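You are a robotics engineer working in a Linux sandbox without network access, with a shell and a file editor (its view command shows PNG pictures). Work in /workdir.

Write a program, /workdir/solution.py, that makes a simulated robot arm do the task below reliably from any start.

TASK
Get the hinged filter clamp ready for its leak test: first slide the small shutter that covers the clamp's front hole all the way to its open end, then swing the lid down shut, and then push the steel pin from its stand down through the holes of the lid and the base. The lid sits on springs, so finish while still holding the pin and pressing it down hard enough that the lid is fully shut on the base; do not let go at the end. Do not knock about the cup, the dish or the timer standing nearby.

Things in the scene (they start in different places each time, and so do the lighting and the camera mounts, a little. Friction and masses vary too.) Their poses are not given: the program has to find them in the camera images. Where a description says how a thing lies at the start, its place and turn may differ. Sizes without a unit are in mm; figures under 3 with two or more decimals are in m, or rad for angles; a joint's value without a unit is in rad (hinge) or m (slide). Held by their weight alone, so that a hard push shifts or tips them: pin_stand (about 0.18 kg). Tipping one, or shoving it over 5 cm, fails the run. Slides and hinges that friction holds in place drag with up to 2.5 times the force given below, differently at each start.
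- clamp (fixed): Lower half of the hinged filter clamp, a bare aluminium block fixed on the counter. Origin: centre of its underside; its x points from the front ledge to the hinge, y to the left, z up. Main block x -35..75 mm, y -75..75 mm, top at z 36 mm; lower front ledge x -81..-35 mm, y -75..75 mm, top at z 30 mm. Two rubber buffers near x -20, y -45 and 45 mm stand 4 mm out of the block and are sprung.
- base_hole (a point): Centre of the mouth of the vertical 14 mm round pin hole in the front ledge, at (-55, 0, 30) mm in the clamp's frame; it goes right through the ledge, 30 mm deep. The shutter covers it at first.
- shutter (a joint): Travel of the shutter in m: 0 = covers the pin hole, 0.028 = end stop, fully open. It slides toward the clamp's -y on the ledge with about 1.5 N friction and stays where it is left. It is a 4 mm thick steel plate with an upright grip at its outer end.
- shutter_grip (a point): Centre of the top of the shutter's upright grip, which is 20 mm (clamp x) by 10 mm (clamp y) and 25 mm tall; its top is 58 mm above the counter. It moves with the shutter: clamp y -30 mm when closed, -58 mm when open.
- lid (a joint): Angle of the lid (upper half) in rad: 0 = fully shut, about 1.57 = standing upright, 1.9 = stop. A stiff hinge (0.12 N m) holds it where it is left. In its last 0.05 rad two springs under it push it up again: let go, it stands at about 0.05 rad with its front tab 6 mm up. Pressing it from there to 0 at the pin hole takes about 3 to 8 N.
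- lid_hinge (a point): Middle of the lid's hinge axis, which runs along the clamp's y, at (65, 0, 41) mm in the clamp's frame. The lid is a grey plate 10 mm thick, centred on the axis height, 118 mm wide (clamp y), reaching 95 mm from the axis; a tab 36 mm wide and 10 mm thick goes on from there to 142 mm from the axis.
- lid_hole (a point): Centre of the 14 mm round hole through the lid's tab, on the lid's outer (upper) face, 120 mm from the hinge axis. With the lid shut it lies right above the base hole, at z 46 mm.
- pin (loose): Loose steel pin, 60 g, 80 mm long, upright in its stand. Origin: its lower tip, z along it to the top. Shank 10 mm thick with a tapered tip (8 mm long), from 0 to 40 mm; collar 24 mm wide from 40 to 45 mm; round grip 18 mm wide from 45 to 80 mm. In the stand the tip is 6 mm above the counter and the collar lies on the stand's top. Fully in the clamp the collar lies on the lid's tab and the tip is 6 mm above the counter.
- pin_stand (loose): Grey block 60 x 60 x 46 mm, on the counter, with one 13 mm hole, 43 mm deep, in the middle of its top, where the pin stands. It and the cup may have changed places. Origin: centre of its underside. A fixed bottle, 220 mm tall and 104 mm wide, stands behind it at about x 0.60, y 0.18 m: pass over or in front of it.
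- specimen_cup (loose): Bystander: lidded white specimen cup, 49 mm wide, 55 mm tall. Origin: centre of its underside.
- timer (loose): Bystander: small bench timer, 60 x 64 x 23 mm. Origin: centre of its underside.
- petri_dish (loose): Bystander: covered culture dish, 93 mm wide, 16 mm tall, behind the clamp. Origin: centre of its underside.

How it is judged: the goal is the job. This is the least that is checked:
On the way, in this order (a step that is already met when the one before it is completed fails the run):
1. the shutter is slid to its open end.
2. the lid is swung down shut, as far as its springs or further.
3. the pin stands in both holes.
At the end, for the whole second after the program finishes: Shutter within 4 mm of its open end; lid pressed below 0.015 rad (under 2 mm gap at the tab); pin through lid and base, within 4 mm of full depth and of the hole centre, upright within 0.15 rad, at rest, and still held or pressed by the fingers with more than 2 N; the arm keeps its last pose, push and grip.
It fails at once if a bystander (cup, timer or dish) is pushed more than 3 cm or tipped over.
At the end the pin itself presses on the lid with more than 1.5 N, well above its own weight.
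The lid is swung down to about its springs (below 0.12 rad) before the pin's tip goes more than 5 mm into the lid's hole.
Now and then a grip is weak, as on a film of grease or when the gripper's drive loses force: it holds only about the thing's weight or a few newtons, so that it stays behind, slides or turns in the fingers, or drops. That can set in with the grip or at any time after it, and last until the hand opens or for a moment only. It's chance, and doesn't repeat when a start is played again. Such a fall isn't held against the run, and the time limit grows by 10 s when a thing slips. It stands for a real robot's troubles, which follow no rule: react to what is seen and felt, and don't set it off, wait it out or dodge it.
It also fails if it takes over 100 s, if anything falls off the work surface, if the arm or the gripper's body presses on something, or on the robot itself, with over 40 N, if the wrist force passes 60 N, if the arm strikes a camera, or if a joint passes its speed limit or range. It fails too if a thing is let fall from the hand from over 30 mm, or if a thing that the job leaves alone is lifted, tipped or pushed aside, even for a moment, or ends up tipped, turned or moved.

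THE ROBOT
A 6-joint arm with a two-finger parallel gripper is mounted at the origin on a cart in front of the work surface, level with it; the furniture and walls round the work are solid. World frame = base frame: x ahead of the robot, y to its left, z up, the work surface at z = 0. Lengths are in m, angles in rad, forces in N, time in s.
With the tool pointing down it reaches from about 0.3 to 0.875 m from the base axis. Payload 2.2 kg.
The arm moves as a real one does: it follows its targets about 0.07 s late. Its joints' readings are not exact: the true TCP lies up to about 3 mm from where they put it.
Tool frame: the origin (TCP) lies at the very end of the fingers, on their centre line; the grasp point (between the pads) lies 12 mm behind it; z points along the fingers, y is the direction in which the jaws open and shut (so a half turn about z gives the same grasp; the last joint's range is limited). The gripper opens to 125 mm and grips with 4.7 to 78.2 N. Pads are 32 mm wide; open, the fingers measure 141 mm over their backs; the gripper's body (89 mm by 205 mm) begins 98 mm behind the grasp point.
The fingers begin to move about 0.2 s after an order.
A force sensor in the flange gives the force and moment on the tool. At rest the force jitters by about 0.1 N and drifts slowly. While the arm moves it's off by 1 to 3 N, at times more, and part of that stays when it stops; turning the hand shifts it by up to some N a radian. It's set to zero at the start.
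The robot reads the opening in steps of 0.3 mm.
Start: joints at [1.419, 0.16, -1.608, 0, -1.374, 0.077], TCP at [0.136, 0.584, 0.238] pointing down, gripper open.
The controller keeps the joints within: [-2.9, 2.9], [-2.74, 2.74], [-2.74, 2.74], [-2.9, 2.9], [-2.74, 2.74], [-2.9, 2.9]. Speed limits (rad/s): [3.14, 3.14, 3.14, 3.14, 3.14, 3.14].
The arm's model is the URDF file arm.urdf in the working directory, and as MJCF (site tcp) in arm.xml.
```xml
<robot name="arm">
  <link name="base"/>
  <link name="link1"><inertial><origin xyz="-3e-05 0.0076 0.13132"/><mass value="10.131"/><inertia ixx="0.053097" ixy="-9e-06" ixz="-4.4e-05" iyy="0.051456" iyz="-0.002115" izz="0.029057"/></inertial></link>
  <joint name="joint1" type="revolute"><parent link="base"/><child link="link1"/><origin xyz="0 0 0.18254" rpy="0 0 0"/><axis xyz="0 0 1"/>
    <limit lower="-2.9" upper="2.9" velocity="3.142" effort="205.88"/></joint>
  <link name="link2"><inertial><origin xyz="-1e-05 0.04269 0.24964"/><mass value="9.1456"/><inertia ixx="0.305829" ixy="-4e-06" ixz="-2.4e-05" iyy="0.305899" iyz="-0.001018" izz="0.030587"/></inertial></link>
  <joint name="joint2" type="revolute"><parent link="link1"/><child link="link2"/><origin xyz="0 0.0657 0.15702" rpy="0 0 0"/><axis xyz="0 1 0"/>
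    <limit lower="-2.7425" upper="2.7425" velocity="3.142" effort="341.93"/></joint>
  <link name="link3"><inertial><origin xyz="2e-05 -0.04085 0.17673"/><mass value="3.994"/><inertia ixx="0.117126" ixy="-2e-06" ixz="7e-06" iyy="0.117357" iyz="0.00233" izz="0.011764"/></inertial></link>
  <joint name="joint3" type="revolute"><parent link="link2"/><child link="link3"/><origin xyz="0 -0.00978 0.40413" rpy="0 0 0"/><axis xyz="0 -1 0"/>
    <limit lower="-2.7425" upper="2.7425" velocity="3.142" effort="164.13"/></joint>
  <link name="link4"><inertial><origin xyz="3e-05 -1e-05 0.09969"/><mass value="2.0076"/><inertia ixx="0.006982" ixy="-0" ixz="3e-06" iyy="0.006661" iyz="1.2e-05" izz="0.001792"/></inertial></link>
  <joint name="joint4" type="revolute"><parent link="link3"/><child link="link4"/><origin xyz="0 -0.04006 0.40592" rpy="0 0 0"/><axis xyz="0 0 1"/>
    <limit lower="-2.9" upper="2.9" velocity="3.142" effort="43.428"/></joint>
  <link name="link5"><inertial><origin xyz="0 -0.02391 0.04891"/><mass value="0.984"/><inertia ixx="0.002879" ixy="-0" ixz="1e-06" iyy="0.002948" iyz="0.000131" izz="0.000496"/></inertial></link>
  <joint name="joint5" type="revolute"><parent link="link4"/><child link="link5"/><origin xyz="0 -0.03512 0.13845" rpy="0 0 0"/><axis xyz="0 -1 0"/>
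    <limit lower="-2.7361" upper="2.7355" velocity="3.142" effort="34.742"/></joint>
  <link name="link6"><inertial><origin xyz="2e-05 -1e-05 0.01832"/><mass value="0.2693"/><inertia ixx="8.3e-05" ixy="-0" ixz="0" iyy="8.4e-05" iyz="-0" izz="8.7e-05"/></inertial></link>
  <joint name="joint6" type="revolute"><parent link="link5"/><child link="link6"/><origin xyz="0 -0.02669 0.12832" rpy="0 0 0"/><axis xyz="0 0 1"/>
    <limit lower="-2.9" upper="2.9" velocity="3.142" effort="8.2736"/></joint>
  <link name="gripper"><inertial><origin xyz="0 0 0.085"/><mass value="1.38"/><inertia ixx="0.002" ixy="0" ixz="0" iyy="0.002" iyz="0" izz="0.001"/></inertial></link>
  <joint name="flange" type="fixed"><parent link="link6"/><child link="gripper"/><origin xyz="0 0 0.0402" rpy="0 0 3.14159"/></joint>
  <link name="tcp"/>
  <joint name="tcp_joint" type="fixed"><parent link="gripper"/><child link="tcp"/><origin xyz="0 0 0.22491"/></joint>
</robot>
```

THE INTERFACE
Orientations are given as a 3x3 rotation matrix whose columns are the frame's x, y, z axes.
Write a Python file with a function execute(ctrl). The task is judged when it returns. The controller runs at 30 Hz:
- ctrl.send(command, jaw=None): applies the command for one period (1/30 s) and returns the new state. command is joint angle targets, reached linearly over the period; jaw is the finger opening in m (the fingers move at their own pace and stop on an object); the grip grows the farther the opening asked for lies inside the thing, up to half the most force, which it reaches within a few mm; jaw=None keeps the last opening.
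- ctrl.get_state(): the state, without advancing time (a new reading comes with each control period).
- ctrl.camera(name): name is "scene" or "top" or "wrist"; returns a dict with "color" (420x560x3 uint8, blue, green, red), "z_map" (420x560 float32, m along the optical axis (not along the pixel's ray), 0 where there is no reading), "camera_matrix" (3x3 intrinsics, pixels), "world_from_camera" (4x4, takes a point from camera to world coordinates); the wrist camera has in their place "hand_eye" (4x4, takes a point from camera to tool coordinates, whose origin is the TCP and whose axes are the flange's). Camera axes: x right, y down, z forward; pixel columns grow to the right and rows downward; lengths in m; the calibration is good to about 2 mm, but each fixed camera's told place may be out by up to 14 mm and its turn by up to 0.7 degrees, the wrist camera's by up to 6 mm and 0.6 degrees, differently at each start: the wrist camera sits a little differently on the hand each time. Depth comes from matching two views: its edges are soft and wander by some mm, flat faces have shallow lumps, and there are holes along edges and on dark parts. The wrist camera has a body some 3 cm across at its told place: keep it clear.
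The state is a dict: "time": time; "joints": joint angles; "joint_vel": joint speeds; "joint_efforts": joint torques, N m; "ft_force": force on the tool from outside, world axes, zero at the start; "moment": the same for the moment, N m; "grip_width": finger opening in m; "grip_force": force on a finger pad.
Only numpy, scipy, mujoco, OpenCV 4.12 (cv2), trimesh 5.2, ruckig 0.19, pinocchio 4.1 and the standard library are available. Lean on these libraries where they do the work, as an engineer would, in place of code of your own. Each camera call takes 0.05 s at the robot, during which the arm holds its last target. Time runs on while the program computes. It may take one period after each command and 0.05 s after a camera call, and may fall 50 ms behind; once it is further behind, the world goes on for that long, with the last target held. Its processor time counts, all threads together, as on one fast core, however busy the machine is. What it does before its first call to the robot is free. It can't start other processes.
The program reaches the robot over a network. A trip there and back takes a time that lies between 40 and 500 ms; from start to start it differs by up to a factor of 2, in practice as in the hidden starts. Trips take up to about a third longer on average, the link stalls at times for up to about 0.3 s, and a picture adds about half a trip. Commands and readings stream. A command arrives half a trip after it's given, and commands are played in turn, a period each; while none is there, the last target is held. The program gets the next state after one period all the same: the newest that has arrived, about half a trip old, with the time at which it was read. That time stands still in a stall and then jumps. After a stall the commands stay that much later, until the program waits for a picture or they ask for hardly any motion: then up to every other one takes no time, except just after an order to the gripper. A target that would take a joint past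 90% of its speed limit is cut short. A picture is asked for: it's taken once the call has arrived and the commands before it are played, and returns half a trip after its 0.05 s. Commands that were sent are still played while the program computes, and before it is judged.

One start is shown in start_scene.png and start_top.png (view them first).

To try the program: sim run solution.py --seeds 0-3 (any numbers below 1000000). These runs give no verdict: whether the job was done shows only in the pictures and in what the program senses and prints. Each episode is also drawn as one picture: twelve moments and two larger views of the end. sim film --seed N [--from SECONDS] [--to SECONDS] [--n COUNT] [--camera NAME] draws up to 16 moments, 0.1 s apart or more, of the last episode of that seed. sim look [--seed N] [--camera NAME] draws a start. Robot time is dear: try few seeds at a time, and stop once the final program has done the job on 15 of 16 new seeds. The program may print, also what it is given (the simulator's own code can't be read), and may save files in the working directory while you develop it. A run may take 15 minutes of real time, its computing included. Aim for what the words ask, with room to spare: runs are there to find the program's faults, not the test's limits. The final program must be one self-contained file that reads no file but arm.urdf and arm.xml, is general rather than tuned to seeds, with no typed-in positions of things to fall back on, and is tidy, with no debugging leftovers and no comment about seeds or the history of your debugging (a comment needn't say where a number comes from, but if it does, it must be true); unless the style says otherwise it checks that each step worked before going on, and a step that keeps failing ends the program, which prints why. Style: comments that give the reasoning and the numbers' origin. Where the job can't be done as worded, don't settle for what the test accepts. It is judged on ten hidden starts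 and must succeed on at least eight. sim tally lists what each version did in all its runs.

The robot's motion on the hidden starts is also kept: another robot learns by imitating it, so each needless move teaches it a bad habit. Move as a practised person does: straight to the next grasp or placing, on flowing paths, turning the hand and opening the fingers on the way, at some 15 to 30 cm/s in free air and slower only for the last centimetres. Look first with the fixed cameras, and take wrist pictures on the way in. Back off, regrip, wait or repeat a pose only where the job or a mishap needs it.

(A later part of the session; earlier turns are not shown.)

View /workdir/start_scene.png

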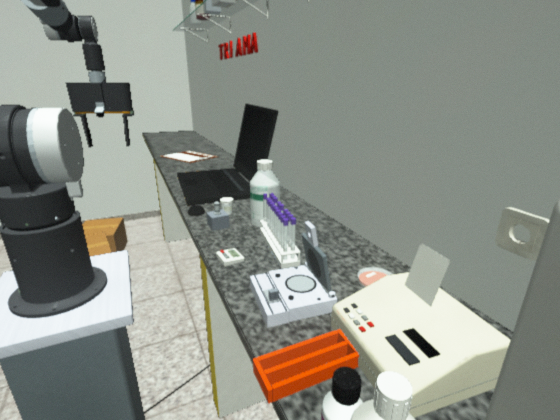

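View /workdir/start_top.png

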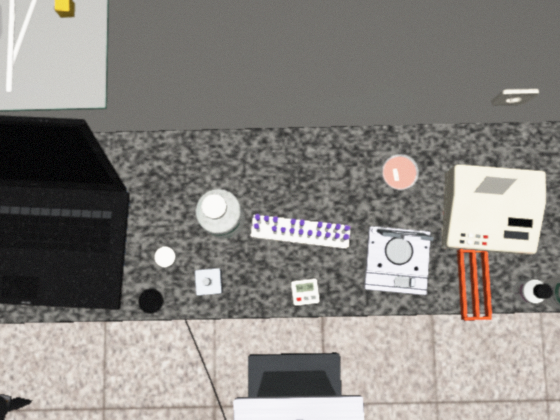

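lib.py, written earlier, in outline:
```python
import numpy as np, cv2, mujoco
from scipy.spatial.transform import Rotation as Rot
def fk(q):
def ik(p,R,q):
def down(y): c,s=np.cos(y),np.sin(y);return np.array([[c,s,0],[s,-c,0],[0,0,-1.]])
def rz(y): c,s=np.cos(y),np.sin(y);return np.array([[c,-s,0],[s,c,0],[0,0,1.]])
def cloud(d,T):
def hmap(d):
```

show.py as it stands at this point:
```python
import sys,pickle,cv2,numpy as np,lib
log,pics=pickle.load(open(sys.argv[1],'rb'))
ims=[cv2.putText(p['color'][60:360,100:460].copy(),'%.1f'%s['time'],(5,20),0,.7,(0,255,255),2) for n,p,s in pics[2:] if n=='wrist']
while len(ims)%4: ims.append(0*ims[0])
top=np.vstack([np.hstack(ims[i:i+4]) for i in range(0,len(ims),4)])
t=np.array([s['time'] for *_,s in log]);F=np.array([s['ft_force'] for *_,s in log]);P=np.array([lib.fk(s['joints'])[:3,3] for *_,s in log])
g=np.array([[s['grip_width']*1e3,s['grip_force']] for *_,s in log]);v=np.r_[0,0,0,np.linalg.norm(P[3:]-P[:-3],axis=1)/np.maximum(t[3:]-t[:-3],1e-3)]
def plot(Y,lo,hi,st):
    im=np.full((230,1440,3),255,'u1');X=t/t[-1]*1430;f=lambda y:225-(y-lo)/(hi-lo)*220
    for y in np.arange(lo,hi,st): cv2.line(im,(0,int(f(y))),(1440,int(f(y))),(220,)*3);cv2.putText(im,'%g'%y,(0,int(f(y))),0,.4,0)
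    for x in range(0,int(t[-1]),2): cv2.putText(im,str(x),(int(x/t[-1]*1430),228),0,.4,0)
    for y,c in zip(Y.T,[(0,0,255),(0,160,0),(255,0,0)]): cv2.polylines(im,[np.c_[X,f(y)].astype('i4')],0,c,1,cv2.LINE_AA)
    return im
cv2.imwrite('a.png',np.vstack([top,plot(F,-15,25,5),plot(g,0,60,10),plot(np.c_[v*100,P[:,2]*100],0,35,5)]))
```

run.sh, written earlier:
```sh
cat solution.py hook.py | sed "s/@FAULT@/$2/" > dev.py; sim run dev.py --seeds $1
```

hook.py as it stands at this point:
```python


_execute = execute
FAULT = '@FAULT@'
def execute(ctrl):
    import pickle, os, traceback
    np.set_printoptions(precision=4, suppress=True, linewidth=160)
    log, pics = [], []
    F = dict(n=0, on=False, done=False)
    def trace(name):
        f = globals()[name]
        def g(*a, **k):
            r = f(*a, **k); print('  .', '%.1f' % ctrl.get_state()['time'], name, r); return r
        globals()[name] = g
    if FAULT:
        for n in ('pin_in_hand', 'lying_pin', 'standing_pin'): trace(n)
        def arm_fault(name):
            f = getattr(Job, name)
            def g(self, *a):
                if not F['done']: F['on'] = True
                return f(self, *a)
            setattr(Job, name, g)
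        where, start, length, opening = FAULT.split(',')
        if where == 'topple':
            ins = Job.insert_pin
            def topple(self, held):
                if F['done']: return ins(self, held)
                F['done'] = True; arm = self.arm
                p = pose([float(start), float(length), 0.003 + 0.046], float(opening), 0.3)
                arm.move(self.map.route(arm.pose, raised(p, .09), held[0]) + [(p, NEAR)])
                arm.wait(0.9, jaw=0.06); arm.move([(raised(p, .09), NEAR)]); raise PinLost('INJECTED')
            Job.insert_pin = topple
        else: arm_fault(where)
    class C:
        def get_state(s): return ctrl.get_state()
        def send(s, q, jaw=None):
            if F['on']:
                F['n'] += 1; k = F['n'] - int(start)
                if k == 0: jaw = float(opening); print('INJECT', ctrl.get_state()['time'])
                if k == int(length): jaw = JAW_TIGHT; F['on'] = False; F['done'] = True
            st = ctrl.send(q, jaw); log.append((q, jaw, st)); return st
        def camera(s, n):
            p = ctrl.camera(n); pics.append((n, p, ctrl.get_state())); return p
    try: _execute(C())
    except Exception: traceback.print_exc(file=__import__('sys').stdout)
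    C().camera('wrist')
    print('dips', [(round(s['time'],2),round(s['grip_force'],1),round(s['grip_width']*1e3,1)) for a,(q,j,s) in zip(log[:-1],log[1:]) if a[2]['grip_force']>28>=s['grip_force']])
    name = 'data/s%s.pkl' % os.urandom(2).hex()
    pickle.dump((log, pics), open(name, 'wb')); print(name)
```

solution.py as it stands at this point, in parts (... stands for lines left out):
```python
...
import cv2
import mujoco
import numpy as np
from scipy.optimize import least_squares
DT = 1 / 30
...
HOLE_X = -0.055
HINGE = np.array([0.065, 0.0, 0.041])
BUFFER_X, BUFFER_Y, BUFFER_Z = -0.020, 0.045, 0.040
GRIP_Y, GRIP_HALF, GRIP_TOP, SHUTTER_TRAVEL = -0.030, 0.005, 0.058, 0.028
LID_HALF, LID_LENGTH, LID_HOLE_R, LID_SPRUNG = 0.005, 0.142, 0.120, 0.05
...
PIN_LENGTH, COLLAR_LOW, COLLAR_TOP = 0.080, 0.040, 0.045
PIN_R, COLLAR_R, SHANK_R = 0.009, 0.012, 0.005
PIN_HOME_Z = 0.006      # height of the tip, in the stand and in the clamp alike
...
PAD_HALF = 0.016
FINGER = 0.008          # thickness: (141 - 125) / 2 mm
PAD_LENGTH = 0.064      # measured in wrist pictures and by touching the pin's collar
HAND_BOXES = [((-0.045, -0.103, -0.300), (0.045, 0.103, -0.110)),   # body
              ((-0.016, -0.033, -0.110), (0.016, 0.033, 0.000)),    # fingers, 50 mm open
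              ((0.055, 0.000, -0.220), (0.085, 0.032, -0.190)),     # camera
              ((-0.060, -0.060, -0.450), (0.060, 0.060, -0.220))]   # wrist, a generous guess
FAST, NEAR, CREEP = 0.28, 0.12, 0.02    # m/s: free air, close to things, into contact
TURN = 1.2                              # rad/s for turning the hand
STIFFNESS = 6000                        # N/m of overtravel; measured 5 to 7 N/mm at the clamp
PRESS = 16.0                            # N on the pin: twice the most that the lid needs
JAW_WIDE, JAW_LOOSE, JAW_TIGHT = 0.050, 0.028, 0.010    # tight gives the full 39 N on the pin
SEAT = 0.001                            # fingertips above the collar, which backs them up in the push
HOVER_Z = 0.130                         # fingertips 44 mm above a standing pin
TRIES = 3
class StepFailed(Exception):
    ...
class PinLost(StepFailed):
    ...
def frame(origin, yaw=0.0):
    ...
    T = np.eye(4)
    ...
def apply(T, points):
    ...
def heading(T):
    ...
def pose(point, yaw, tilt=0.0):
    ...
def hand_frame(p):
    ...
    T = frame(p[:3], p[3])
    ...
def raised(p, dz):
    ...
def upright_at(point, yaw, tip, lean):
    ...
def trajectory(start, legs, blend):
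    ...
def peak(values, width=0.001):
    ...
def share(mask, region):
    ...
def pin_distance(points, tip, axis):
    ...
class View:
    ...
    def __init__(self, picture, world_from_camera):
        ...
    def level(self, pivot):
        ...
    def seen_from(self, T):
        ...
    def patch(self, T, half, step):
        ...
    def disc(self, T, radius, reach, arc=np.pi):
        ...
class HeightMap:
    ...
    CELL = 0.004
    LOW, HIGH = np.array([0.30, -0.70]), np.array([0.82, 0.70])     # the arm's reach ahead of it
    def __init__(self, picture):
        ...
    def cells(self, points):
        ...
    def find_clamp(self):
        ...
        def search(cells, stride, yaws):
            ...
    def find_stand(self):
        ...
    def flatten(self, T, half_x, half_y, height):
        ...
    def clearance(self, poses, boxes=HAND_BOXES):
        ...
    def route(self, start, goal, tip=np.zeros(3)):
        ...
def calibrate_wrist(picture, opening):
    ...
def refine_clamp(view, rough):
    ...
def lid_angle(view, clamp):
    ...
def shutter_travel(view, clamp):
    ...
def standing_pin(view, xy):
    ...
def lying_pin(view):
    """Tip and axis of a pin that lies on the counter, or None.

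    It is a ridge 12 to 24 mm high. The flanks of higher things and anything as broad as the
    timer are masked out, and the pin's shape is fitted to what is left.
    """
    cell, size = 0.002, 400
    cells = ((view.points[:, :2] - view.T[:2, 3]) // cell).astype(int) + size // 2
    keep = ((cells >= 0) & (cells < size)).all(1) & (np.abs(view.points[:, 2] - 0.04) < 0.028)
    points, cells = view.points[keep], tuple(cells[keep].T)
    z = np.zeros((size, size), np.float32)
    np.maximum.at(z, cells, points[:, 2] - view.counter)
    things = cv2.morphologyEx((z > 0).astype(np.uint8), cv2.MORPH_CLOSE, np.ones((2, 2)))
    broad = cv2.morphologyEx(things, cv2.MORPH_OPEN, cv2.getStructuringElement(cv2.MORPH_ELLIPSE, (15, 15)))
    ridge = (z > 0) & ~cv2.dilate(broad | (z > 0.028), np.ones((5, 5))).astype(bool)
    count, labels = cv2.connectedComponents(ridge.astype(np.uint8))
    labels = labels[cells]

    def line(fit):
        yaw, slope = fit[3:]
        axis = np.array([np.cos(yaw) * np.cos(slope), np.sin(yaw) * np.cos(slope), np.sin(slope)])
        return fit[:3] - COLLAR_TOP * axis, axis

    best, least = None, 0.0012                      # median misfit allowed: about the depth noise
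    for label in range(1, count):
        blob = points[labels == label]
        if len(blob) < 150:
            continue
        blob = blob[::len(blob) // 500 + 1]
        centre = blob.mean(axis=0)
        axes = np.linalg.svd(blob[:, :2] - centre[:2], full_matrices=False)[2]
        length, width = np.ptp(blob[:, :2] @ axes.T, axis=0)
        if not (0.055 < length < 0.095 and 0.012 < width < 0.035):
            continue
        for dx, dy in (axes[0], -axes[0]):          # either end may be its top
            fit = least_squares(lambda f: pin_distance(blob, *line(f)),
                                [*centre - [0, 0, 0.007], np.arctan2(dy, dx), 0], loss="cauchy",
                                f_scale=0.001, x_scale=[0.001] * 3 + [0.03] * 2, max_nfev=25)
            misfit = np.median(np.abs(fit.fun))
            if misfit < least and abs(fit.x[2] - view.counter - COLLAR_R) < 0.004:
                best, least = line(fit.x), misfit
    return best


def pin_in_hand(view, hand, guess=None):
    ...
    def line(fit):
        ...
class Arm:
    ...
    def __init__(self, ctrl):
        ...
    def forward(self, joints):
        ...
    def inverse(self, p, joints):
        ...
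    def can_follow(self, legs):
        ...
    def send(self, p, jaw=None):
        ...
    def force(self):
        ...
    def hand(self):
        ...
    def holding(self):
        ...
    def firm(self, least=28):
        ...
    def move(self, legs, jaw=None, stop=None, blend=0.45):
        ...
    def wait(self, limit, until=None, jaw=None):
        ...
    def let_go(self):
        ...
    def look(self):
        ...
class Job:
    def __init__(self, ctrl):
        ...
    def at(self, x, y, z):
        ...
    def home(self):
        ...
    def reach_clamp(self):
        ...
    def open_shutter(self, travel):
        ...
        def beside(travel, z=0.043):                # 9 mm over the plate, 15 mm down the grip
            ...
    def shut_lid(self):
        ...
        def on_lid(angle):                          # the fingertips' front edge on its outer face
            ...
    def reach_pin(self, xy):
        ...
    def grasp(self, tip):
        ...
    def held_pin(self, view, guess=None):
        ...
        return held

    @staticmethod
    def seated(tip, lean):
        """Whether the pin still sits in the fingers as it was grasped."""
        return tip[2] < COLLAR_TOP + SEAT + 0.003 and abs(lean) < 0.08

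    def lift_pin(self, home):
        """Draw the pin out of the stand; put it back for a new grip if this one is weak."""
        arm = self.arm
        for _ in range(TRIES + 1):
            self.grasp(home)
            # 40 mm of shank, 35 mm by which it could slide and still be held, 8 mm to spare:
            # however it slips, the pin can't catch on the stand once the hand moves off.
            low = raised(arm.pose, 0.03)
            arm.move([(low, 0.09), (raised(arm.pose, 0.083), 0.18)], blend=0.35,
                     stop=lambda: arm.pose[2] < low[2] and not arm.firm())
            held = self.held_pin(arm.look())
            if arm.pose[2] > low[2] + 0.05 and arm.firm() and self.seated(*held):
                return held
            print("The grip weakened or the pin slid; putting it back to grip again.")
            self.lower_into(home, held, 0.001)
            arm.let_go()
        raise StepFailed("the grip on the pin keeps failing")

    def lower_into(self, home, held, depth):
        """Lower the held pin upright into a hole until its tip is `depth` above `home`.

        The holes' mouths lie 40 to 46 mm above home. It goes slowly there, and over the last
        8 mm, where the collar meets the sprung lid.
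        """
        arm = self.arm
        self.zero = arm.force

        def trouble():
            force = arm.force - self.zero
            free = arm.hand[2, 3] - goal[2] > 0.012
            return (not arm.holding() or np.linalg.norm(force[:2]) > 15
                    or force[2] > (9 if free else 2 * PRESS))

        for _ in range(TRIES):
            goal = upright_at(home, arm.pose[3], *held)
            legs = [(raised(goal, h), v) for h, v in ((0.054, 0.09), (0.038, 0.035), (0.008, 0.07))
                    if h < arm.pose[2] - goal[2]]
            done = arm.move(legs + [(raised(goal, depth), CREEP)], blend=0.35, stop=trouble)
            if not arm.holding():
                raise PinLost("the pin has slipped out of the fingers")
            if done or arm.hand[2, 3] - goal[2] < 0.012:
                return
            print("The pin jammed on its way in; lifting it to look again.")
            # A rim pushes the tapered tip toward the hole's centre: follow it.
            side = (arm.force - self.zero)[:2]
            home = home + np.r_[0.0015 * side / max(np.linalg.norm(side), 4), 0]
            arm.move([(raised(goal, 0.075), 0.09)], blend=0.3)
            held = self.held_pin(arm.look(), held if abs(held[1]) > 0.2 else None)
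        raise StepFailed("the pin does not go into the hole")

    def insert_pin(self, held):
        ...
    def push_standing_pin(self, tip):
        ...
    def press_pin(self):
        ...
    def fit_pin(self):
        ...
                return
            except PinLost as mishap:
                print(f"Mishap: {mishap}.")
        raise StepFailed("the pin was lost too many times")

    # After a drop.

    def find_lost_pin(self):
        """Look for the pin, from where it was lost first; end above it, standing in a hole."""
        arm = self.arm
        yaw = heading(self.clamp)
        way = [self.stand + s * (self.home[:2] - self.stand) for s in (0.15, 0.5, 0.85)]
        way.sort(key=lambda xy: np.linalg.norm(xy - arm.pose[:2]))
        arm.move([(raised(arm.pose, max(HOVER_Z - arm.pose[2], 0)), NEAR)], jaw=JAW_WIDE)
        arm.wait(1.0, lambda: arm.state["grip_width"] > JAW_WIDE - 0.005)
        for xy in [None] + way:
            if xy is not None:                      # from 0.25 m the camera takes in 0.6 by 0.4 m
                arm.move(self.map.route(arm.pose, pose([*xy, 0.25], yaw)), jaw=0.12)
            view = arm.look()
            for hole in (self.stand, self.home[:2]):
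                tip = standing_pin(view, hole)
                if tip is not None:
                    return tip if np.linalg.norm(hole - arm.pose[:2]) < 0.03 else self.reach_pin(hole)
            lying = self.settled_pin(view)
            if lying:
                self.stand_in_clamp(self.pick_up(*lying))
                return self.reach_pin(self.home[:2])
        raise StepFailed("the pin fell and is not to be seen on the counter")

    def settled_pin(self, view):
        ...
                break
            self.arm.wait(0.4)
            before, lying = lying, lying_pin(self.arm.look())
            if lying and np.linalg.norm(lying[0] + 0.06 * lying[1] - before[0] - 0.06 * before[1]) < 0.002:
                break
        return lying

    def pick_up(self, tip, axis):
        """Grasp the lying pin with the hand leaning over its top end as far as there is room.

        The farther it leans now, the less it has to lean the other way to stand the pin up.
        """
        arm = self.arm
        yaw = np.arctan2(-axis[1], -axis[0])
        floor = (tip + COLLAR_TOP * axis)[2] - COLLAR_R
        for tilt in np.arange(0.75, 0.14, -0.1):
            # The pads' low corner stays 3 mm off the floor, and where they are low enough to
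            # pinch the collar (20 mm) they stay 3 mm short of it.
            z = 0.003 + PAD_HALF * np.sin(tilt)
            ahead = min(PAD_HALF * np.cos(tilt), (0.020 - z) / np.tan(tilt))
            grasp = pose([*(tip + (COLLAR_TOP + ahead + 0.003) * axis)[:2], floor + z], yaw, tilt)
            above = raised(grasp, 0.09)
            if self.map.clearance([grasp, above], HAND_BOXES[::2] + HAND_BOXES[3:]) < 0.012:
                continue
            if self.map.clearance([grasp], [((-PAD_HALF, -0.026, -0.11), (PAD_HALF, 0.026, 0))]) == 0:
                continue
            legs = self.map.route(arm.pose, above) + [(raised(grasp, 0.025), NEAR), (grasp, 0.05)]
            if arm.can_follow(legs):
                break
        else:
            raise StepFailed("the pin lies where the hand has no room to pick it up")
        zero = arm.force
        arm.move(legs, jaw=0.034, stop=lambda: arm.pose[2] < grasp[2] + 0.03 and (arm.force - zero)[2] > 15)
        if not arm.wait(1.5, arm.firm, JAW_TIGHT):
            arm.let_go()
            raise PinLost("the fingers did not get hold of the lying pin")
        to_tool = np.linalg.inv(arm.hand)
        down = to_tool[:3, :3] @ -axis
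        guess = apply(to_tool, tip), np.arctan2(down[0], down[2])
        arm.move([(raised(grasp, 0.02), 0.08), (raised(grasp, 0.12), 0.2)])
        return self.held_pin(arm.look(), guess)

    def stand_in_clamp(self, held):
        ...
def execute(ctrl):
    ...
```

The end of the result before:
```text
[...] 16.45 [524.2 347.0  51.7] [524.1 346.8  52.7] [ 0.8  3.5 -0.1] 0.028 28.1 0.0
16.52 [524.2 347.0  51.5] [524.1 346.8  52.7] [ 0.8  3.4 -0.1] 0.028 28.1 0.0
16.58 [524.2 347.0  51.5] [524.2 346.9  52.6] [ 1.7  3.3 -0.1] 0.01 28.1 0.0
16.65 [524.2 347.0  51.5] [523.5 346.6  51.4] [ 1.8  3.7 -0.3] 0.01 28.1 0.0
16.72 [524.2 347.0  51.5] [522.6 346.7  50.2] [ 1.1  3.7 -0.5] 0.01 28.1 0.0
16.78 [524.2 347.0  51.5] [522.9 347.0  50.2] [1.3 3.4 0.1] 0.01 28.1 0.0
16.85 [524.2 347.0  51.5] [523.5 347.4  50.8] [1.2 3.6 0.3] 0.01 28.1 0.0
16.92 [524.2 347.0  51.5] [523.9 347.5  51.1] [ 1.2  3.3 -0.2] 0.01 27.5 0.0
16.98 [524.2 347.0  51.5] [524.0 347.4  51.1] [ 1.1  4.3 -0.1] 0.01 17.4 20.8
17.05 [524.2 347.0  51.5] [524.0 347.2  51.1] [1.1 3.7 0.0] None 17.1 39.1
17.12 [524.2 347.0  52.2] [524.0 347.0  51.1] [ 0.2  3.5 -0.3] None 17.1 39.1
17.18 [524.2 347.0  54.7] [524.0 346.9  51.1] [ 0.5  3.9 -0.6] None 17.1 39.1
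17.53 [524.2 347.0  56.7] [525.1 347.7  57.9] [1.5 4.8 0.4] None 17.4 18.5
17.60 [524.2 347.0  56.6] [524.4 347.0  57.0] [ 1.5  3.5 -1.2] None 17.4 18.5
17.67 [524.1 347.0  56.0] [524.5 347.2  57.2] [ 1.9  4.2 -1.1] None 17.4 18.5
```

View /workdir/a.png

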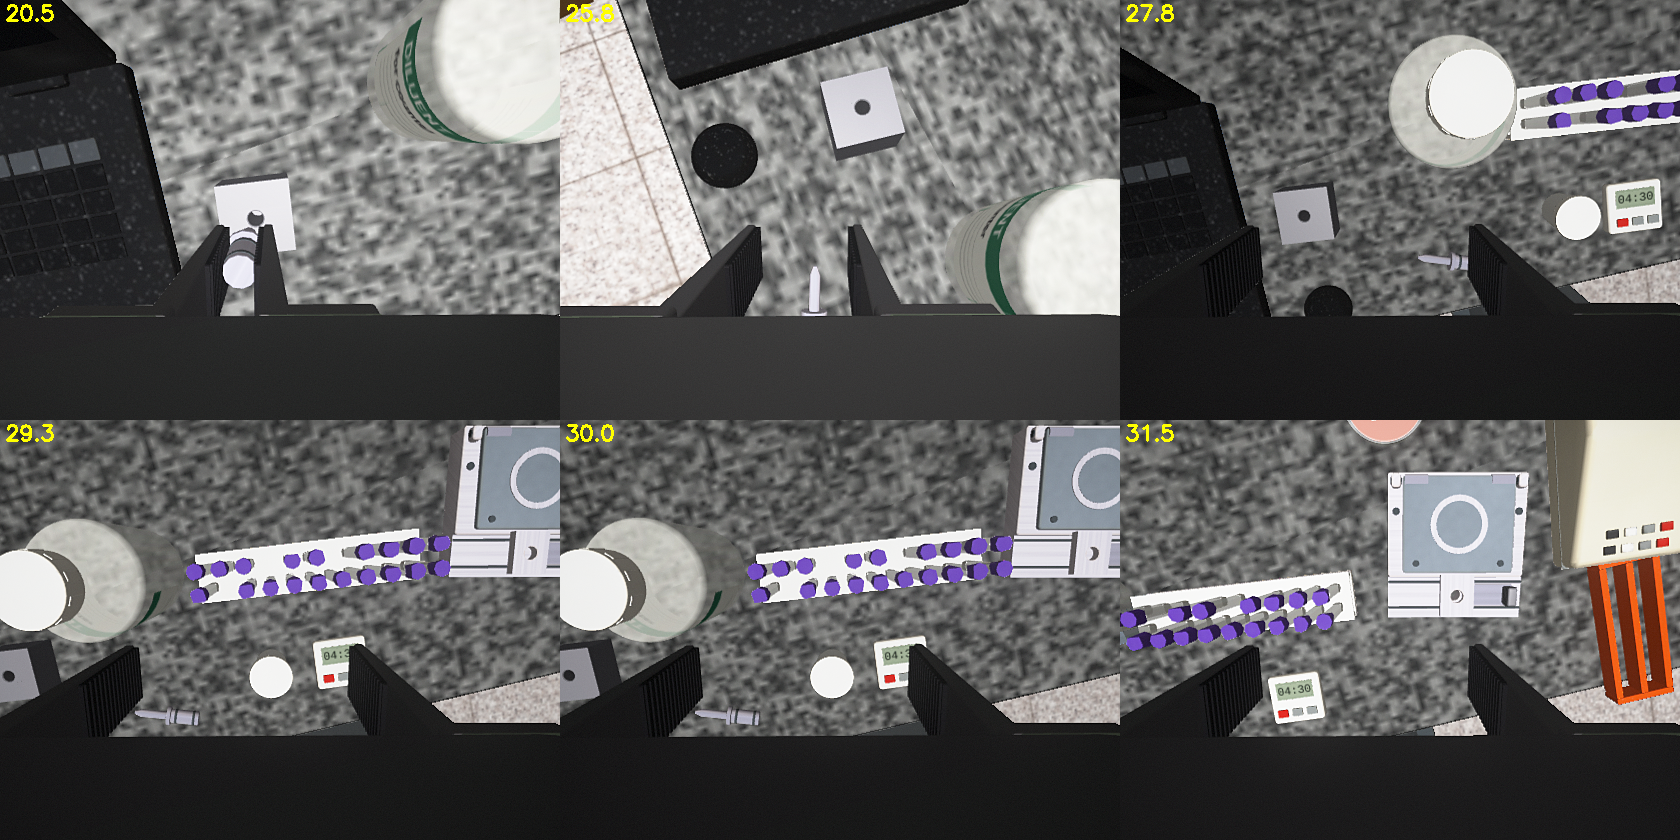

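```bash
cd /workdir; python - <<'E'
s=open('solution.py').read()
a=s.index('    def lift_pin');b=s.index('    def lower_into')
s=s[:a]+'''    def lift_pin(self, home):
        """Draw the pin out of the stand; put it back for a new grip if this one is weak."""
        arm = self.arm
        self.grasp(home)
        # 40 mm of shank, 35 mm by which it could slide and still be held, 8 mm to spare:
        # however it slips, the pin can't catch on the stand once the hand moves off.
        low, clear = raised(arm.pose, 0.03), raised(arm.pose, 0.083)
        for _ in range(2 * TRIES):
            # While the shank is still in its hole a new grip costs least, so stop early.
            out = arm.move([(low, 0.09), (clear, 0.18)], blend=0.35,
                           stop=lambda: arm.pose[2] < low[2] and not arm.firm())
            held = self.held_pin(arm.look())
            if not (arm.firm() and self.seated(*held)):
                print("The grip weakened or the pin slid; putting it back to grip again.")
                self.lower_into(home, held, 0.001)
                arm.let_go()
                self.grasp(home)
            elif out:
                return held
        raise StepFailed("the grip on the pin keeps failing")

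'''+s[b:]
a=s.index('    def find_lost_pin');b=s.index('    def pick_up')
s=s[:a]+'''    def look_down_on(self, xy):
        """Picture of about 0.6 by 0.3 m of counter round xy, from above the bottle's height."""
        arm = self.arm
        # The hand's body hides the near side, so the hand stays short of the spot.
        spot = pose([max(xy[0] - 0.06, 0.36), xy[1], 0.25], 0.0)
        arm.move(self.map.route(arm.pose, spot), jaw=0.12)
        return arm.look()

    def find_lost_pin(self):
        """Look for the pin, first where it was lost; end above it, standing in a hole."""
        arm = self.arm
        way = [self.stand + s * (self.home[:2] - self.stand) for s in (0.1, 0.5, 0.9)]
        way.sort(key=lambda xy: np.linalg.norm(xy - arm.pose[:2]))
        arm.move([(raised(arm.pose, max(HOVER_Z - arm.pose[2], 0)), NEAR)], jaw=JAW_WIDE)
        arm.wait(1.0, lambda: arm.state["grip_width"] > JAW_WIDE - 0.005)
        for xy in [None] + way:
            view = arm.look() if xy is None else self.look_down_on(xy)
            for hole in (self.stand, self.home[:2]):
                tip = standing_pin(view, hole)
                if tip is not None:
                    return tip if np.linalg.norm(hole - arm.pose[:2]) < 0.03 else self.reach_pin(hole)
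            lying = lying_pin(view)
            if lying:
                self.stand_in_clamp(self.pick_up(*self.settled(*lying)))
                return self.reach_pin(self.home[:2])
        raise StepFailed("the pin fell and is not to be seen on the counter")

    def settled(self, tip, axis):
        """Watch the fallen pin from above until two pictures agree: it may still be rolling."""
        for _ in range(12):
            before = tip + COLLAR_TOP * axis
            lying = lying_pin(self.look_down_on(before))
            if lying:
                tip, axis = lying
                if np.linalg.norm(tip + COLLAR_TOP * axis - before) < 0.003:
                    return lying
        raise PinLost("the fallen pin keeps moving or is out of sight")

'''+s[b:]
s=s.replace("best, least = None, 0.0012                      # median misfit allowed: about the depth noise","best, least = None, 0.0015                      # median misfit allowed: twice the depth noise")
s=s.replace("if len(blob) < 150:","if len(blob) < 100:")
open('solution.py','w').write(s)
E
sh run.sh 4 topple,0.44,0.25,1.2
```

```text
seed 4: ran (28.06 s, 0.28 s of it while the program computed)
  peaks (forces smoothed over 0.04 s; joint_speed as a share of its limit): {'wrist_N': 8.32, 'joint_speed': 0.58}
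  printed:
    Shutter open: 28.3 mm, 8 N against its stop.
    Lid down: 0.028 rad.
      . 13.5 standing_pin [0.5242 0.347  0.0055]
      . 16.1 pin_in_hand (array([0.0002, 0.    , 0.0461]), np.float64(0.0039410513127480515))
    Mishap: INJECTED.
      . 21.4 standing_pin None
      . 21.4 standing_pin None
      . 21.4 lying_pin None
      . 23.2 standing_pin None
      . 23.2 standing_pin None
      . 23.2 lying_pin None
      . 24.8 standing_pin None
      . 24.8 standing_pin None
      . 24.8 lying_pin None
      . 26.4 standing_pin None
      . 26.4 standing_pin None
      . 26.4 lying_pin None
    Stopped: the pin fell and is not to be seen on the counter.
    dips [(18.92, 10.5, 17.4)]
    data/s7ef4.pkl
seed 4 drawn, picture: /workdir/pics/film_24_4.png
1 run
```

```bash
cd /workdir; python - <<'E'
import pickle,cv2,numpy as np
log,pics=pickle.load(open('data/s7ef4.pkl','rb'))
from solution import *
import lib
he=calibrate_wrist(pics[0][1],.125)
ims=[]
for n,p,s in pics[-4:-2]:
    T=lib.fk(s['joints']);P=lib.cloud(p,T@he);h=cv2.applyColorMap(np.clip((P[...,2]+.005)/.045*255,0,255).astype('u1'),cv2.COLORMAP_TURBO);h[p['z_map']==0]=0
    ims.append(np.hstack([p['color'],h]))
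cv2.imwrite('a.png',cv2.resize(np.vstack(ims),None,fx=1.4,fy=1.4))
src=open('solution.py').read().replace("        if not (0.055 <","        print(len(blob),centre,length,width)\n        if not (0.055 <").replace("            if misfit < least","            print(misfit,fit.x)\n            if misfit < least")
exec(src)
for n,p,s in pics[-4:-2]:
    T=lib.fk(s['joints']);v=View(p,T@he);v.level(T[:3,3]);print(lying_pin(v))
E
```

View /workdir/a.png

```text
259 [0.42504499 0.21192179 0.01710837] 0.044320897659998304 0.01655149364802405
None
456 [0.39531262 0.34542453 0.01701689] 0.05748323423902213 0.043473239395743324
140 [0.40676567 0.16949206 0.01629391] 0.01967360633766424 0.015701440148636336
119 [0.42885026 0.22445839 0.01658159] 0.022541122317300877 0.010350575947338014
None
```

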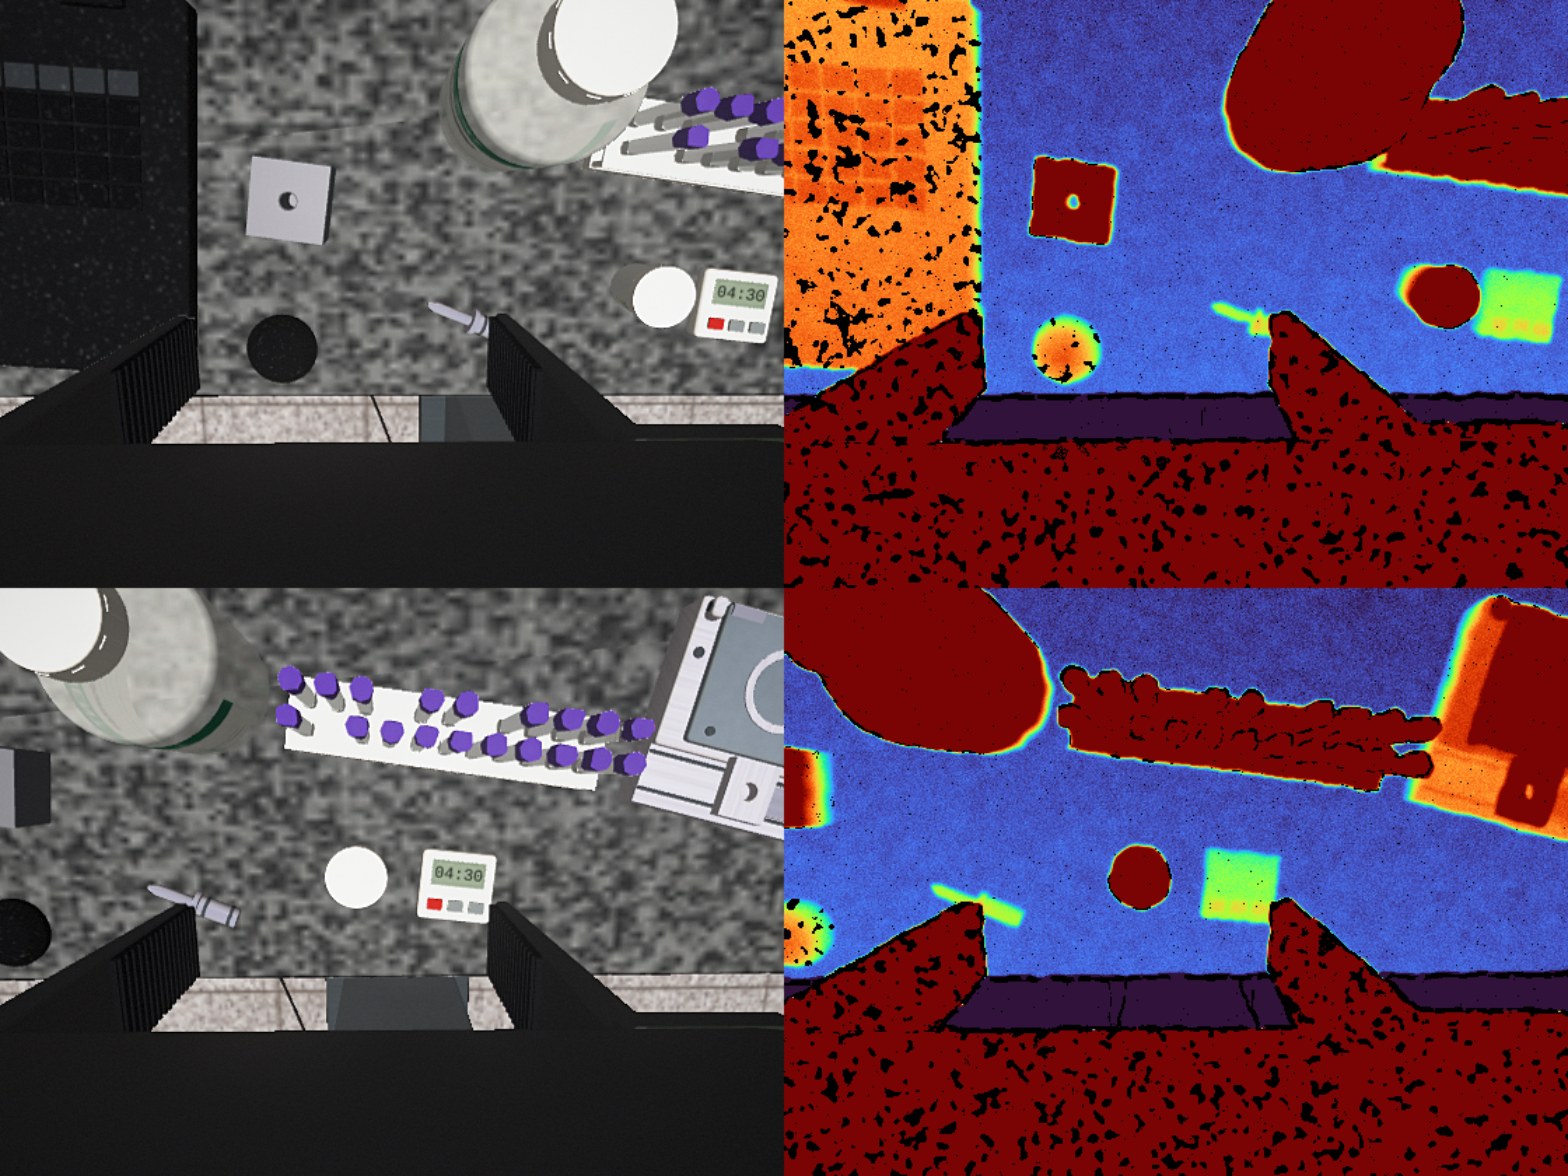

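```bash
cd /workdir; python - <<'E'
s=open('solution.py').read()
s=s.replace('''        # The hand's body hides the near side, so the hand stays short of the spot.
        spot = pose([max(xy[0] - 0.06, 0.36), xy[1], 0.25], 0.0)''','''        # The fingers hide the near side, so the hand stays as far short as its reach allows.
        spot = pose([max(xy[0] - 0.13, 0.37), xy[1], 0.25], 0.0)''').replace("0.6 by 0.3 m","0.6 by 0.25 m")
open('solution.py','w').write(s)
E
sh run.sh 4 topple,0.44,0.25,1.2
```

```text
seed 4: ran (43.63 s, 0.58 s of it while the program computed)
  peaks (forces smoothed over 0.04 s; joint_speed as a share of its limit): {'wrist_N': 13.74, 'joint_speed': 0.69}
  printed:
    Shutter open: 28.3 mm, 8 N against its stop.
    Lid down: 0.028 rad.
      . 13.5 standing_pin [0.524  0.347  0.0054]
      . 16.2 pin_in_hand (array([0.0003, 0.    , 0.0461]), np.float64(0.004105880706047233))
    Mishap: INJECTED.
      . 21.5 standing_pin None
      . 21.5 standing_pin None
      . 21.5 lying_pin None
      . 23.2 standing_pin None
      . 23.2 standing_pin None
      . 23.3 lying_pin (array([0.4343, 0.2352, 0.0146]), array([-0.3668, -0.927 , -0.0779]))
      . 24.4 lying_pin (array([0.4343, 0.2357, 0.0133]), array([-0.3676, -0.9269, -0.0749]))
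      . 28.9 pin_in_hand (array([0.0632, 0.    , 0.015 ]), np.float64(1.2964499708407284))
      . 33.2 pin_in_hand (array([0.0636, 0.    , 0.0152]), np.float64(1.2957302758282996))
      . 39.4 standing_pin [ 0.5149 -0.248   0.0104]
      . 41.9 pin_in_hand (array([-0.0046,  0.    ,  0.0456]), np.float64(-0.0345411239415182))
    Done: pin -0.2 mm from full depth, pressed with 13 N, lid at -0.005 rad.
    dips [(18.96, 10.0, 17.4), (35.45, 0.0, 20.4)]
    data/sf55e.pkl
seed 4 drawn, picture: /workdir/pics/film_25_4.png
1 run
```

```bash
cd /workdir; sim film --seed 4 --from 24 --to 42 --n 16; python show.py data/sf55e.pkl; ls -t pics | head -1; cp pics/$(ls -t pics | head -1) b.png
```

View /workdir/b.png

View /workdir/a.png

```text
picture: /workdir/pics/part_0_4.png
part_0_4.png
```

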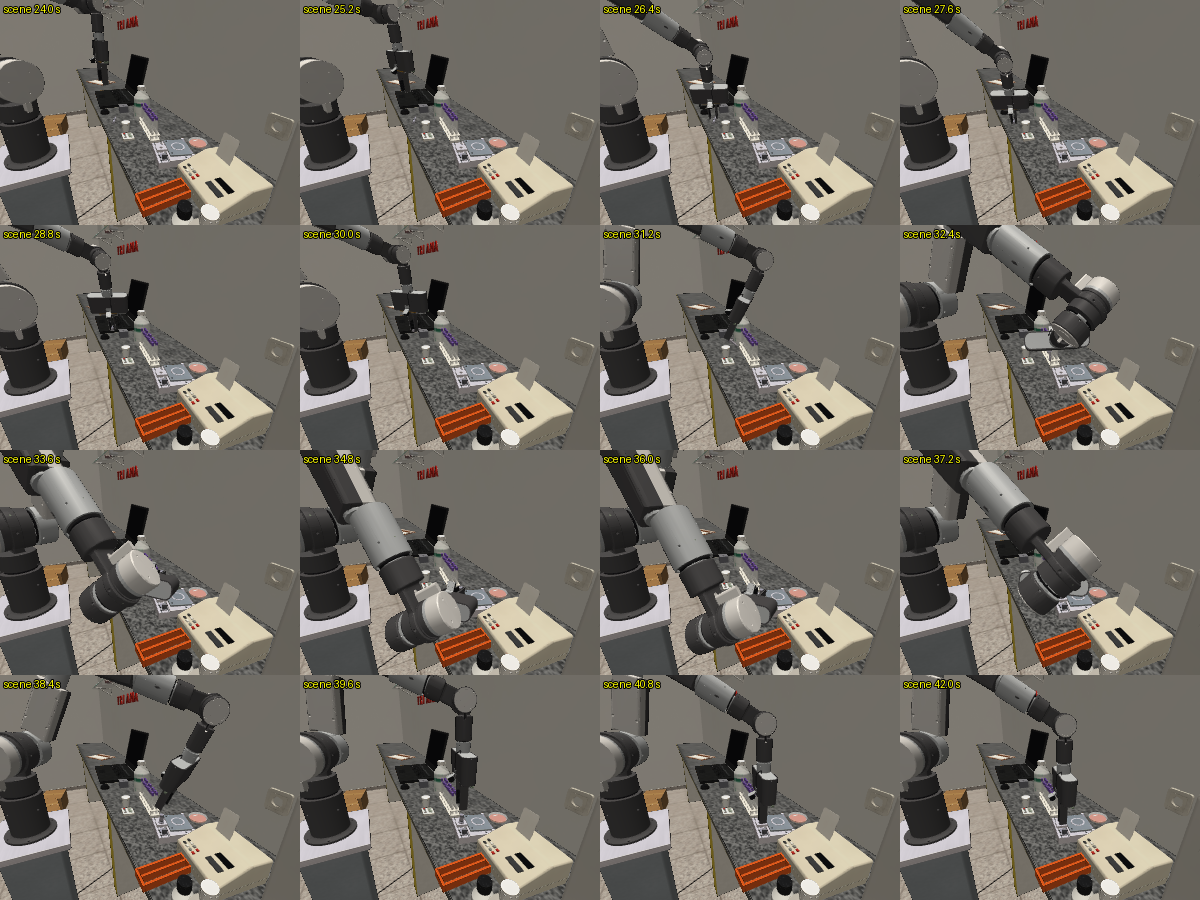

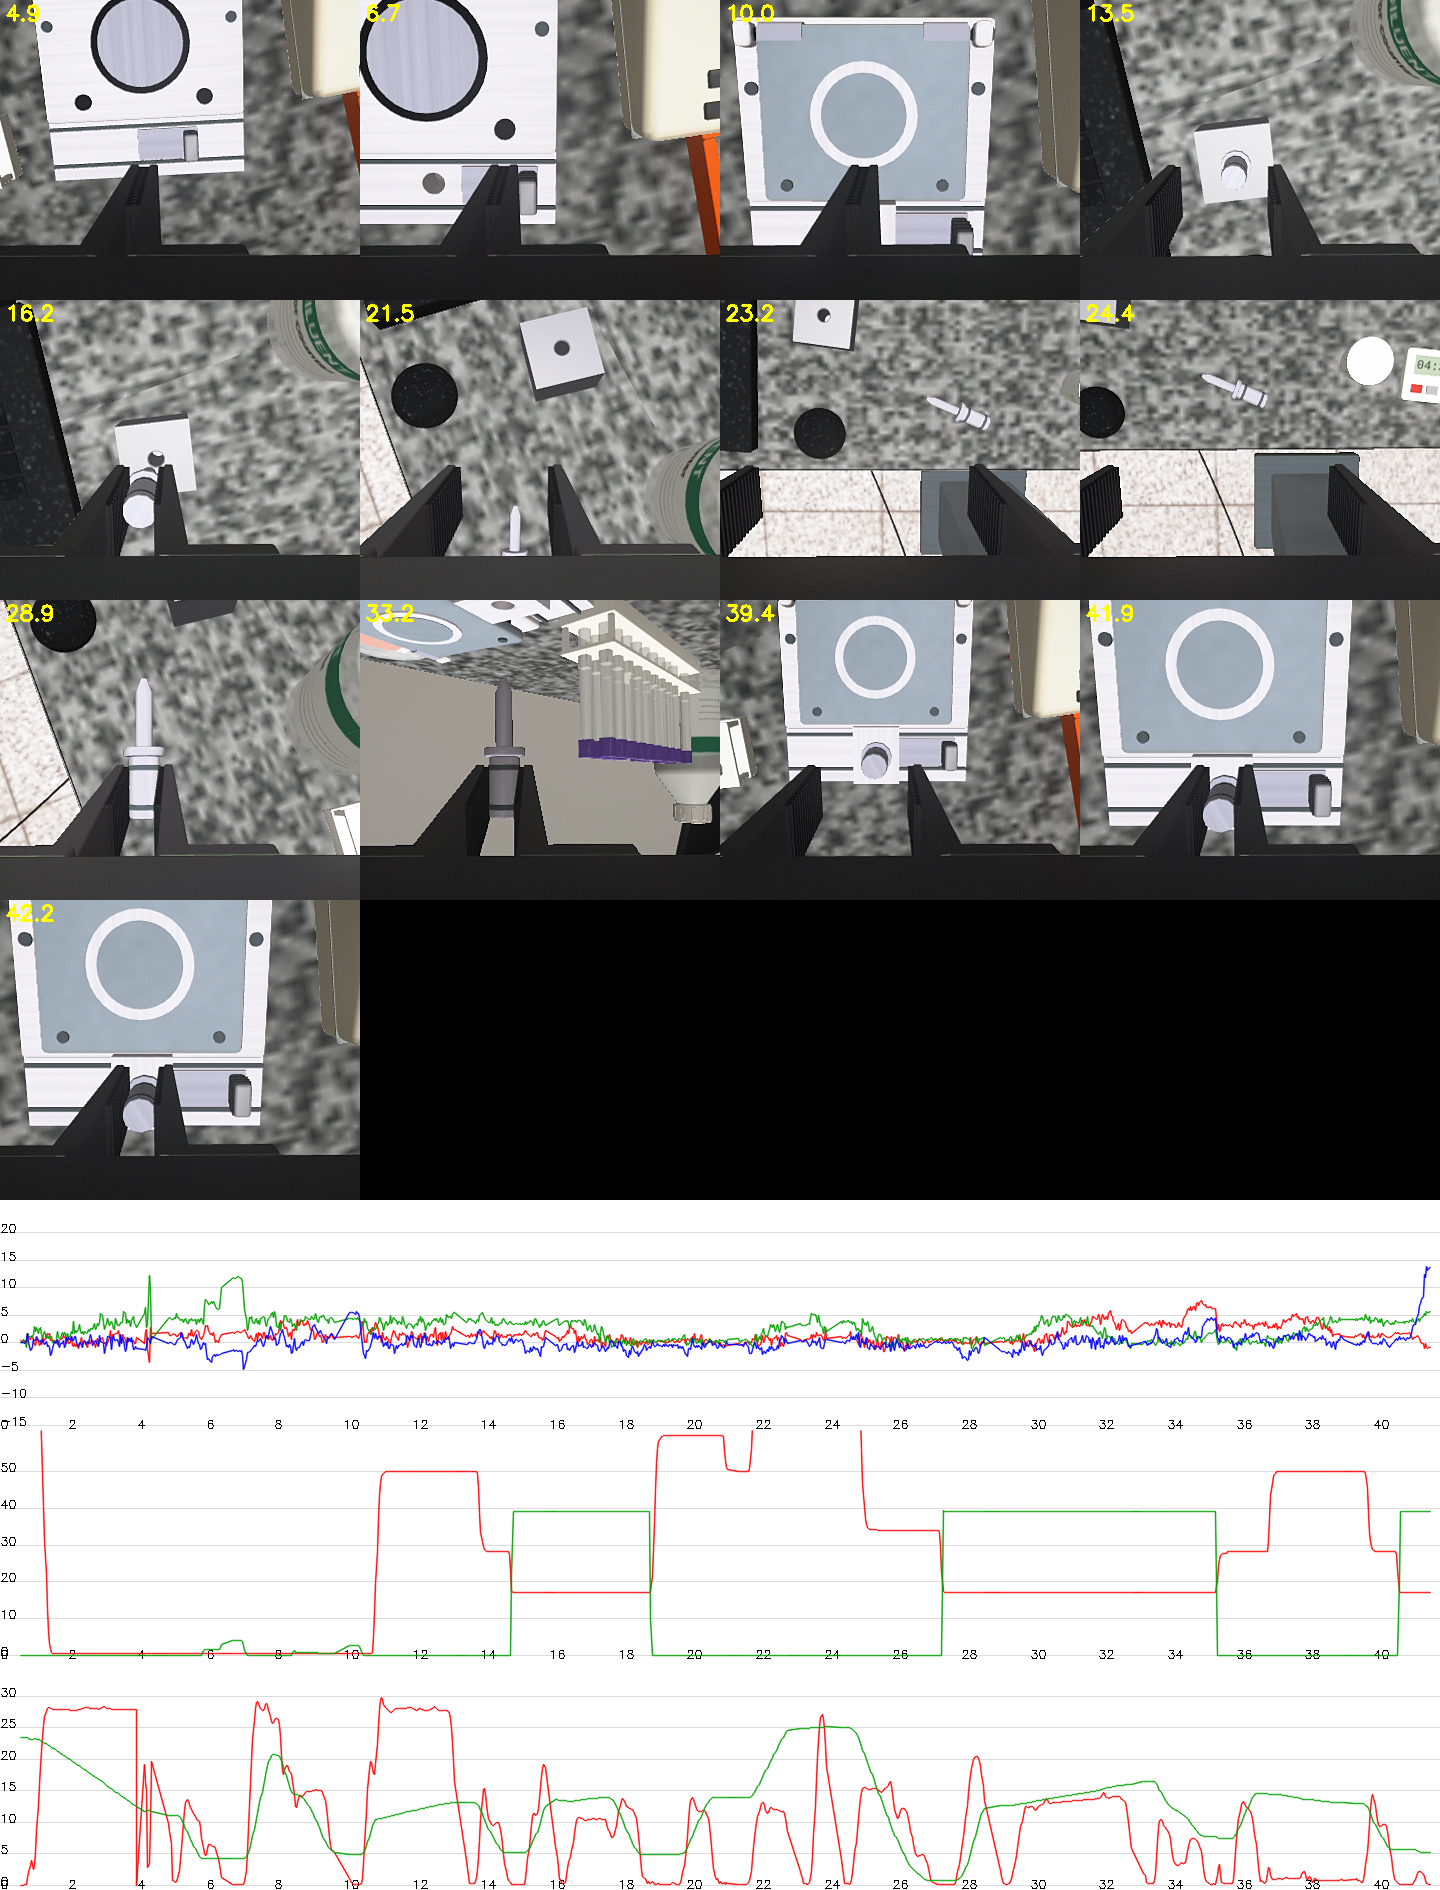

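```bash
cd /workdir; python - <<'E'
h=open('hook.py').read()
h=h.replace("st = ctrl.send(q, jaw); log.append((q, jaw, st)); return st","""st = ctrl.send(q, jaw); log.append((q, jaw, st))
            if F['on'] and F['n'] > int(start) and st['grip_width'] > .014: st = dict(st, grip_force=39., grip_width=.0171)
            return st""")
open('hook.py','w').write(h)
E
sh run.sh 10 lift_pin,42,22,0.019; sh run.sh 11 insert_pin,25,3,0.0185; sh run.sh 12 lower_into,28,10,0.021
```

```text
seed 10: ran (24.65 s, 0.18 s of it while the program computed)
  peaks (forces smoothed over 0.04 s; joint_speed as a share of its limit): {'wrist_N': 15.43, 'joint_speed': 0.27}
  printed:
    Shutter open: 27.9 mm, 9 N against its stop.
    Lid down: 0.027 rad.
      . 12.2 standing_pin [0.4879 0.2179 0.0052]
    INJECT 13.6167
    Mishap: the pin has slipped out of the fingers.
      . 15.6 standing_pin [0.4869 0.2177 0.005 ]
      . 18.1 pin_in_hand (array([0.0001, 0.    , 0.0459]), np.float64(0.002112856270371225))
      . 20.5 pin_in_hand (array([-0.0002,  0.    ,  0.0459]), np.float64(-0.0018991573906030211))
      . 23.1 pin_in_hand (array([-0.0006,  0.    ,  0.0458]), np.float64(-0.008249102434432826))
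    Done: pin -0.3 mm from full depth, pressed with 15 N, lid at -0.004 rad.
    dips [(13.95, 13.5, 17.4)]
    data/sa827.pkl
seed 10 drawn, picture: /workdir/pics/film_26_10.png
1 run
seed 11: ran (23.64 s, 0.09 s of it while the program computed)
  peaks (forces smoothed over 0.04 s; joint_speed as a share of its limit): {'wrist_N': 14.89, 'joint_speed': 0.25}
  printed:
    Shutter open: 27.8 mm, 9 N against its stop.
    Lid down: 0.027 rad.
      . 12.2 standing_pin [0.4248 0.05   0.0038]
      . 14.9 pin_in_hand (array([0.0006, 0.    , 0.0447]), np.float64(0.005110039755744026))
    INJECT 15.6917
      . 16.8 pin_in_hand (array([0.0005, 0.    , 0.0749]), np.float64(0.004743269916288707))
      . 18.7 pin_in_hand (array([-0.    ,  0.    ,  0.0749]), np.float64(-0.0035616438617681904))
    The grip is weak or the pin has slid; gripping it again in the clamp.
      . 21.9 pin_in_hand (array([-0.0014,  0.    ,  0.0459]), np.float64(-0.03517878600944713))
    Done: pin -0.1 mm from full depth, pressed with 14 N, lid at -0.004 rad.
    dips [(16.09, 7.6, 17.8), (19.37, 0.2, 17.1)]
    data/s655a.pkl
seed 11 drawn, picture: /workdir/pics/film_27_11.png
1 run
seed 12: ran (26.11 s, 0.09 s of it while the program computed)
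  peaks (forces smoothed over 0.04 s; joint_speed as a share of its limit): {'wrist_N': 44.55, 'joint_speed': 0.26}
  printed:
    Shutter open: 28.1 mm, 9 N against its stop.
    Lid down: 0.027 rad.
      . 12.8 standing_pin [0.531  0.3335 0.0049]
      . 15.4 pin_in_hand (array([0.0005, 0.    , 0.0457]), np.float64(0.009162328329249675))
      . 18.3 pin_in_hand (array([-0.    ,  0.    ,  0.0458]), np.float64(0.0018580604679340712))
    INJECT 19.1667
      . 20.8 pin_in_hand (array([0.0012, 0.    , 0.0491]), np.float64(-0.024799756135140155))
    The grip is weak or the pin has slid; gripping it again in the clamp.
      . 23.8 pin_in_hand (array([-0.0001,  0.    ,  0.0466]), np.float64(-0.026528652024021607))
      . 24.5 pin_in_hand (array([-0.0002,  0.    ,  0.0466]), np.float64(-0.02880428119503545))
    Done: pin +0.2 mm from full depth, pressed with 21 N, lid at -0.001 rad.
    dips [(19.53, 0.0, 18.4), (21.52, 0.0, 19.1)]
    data/sdfa1.pkl
seed 12 drawn, picture: /workdir/pics/film_28_12.png
1 run
```

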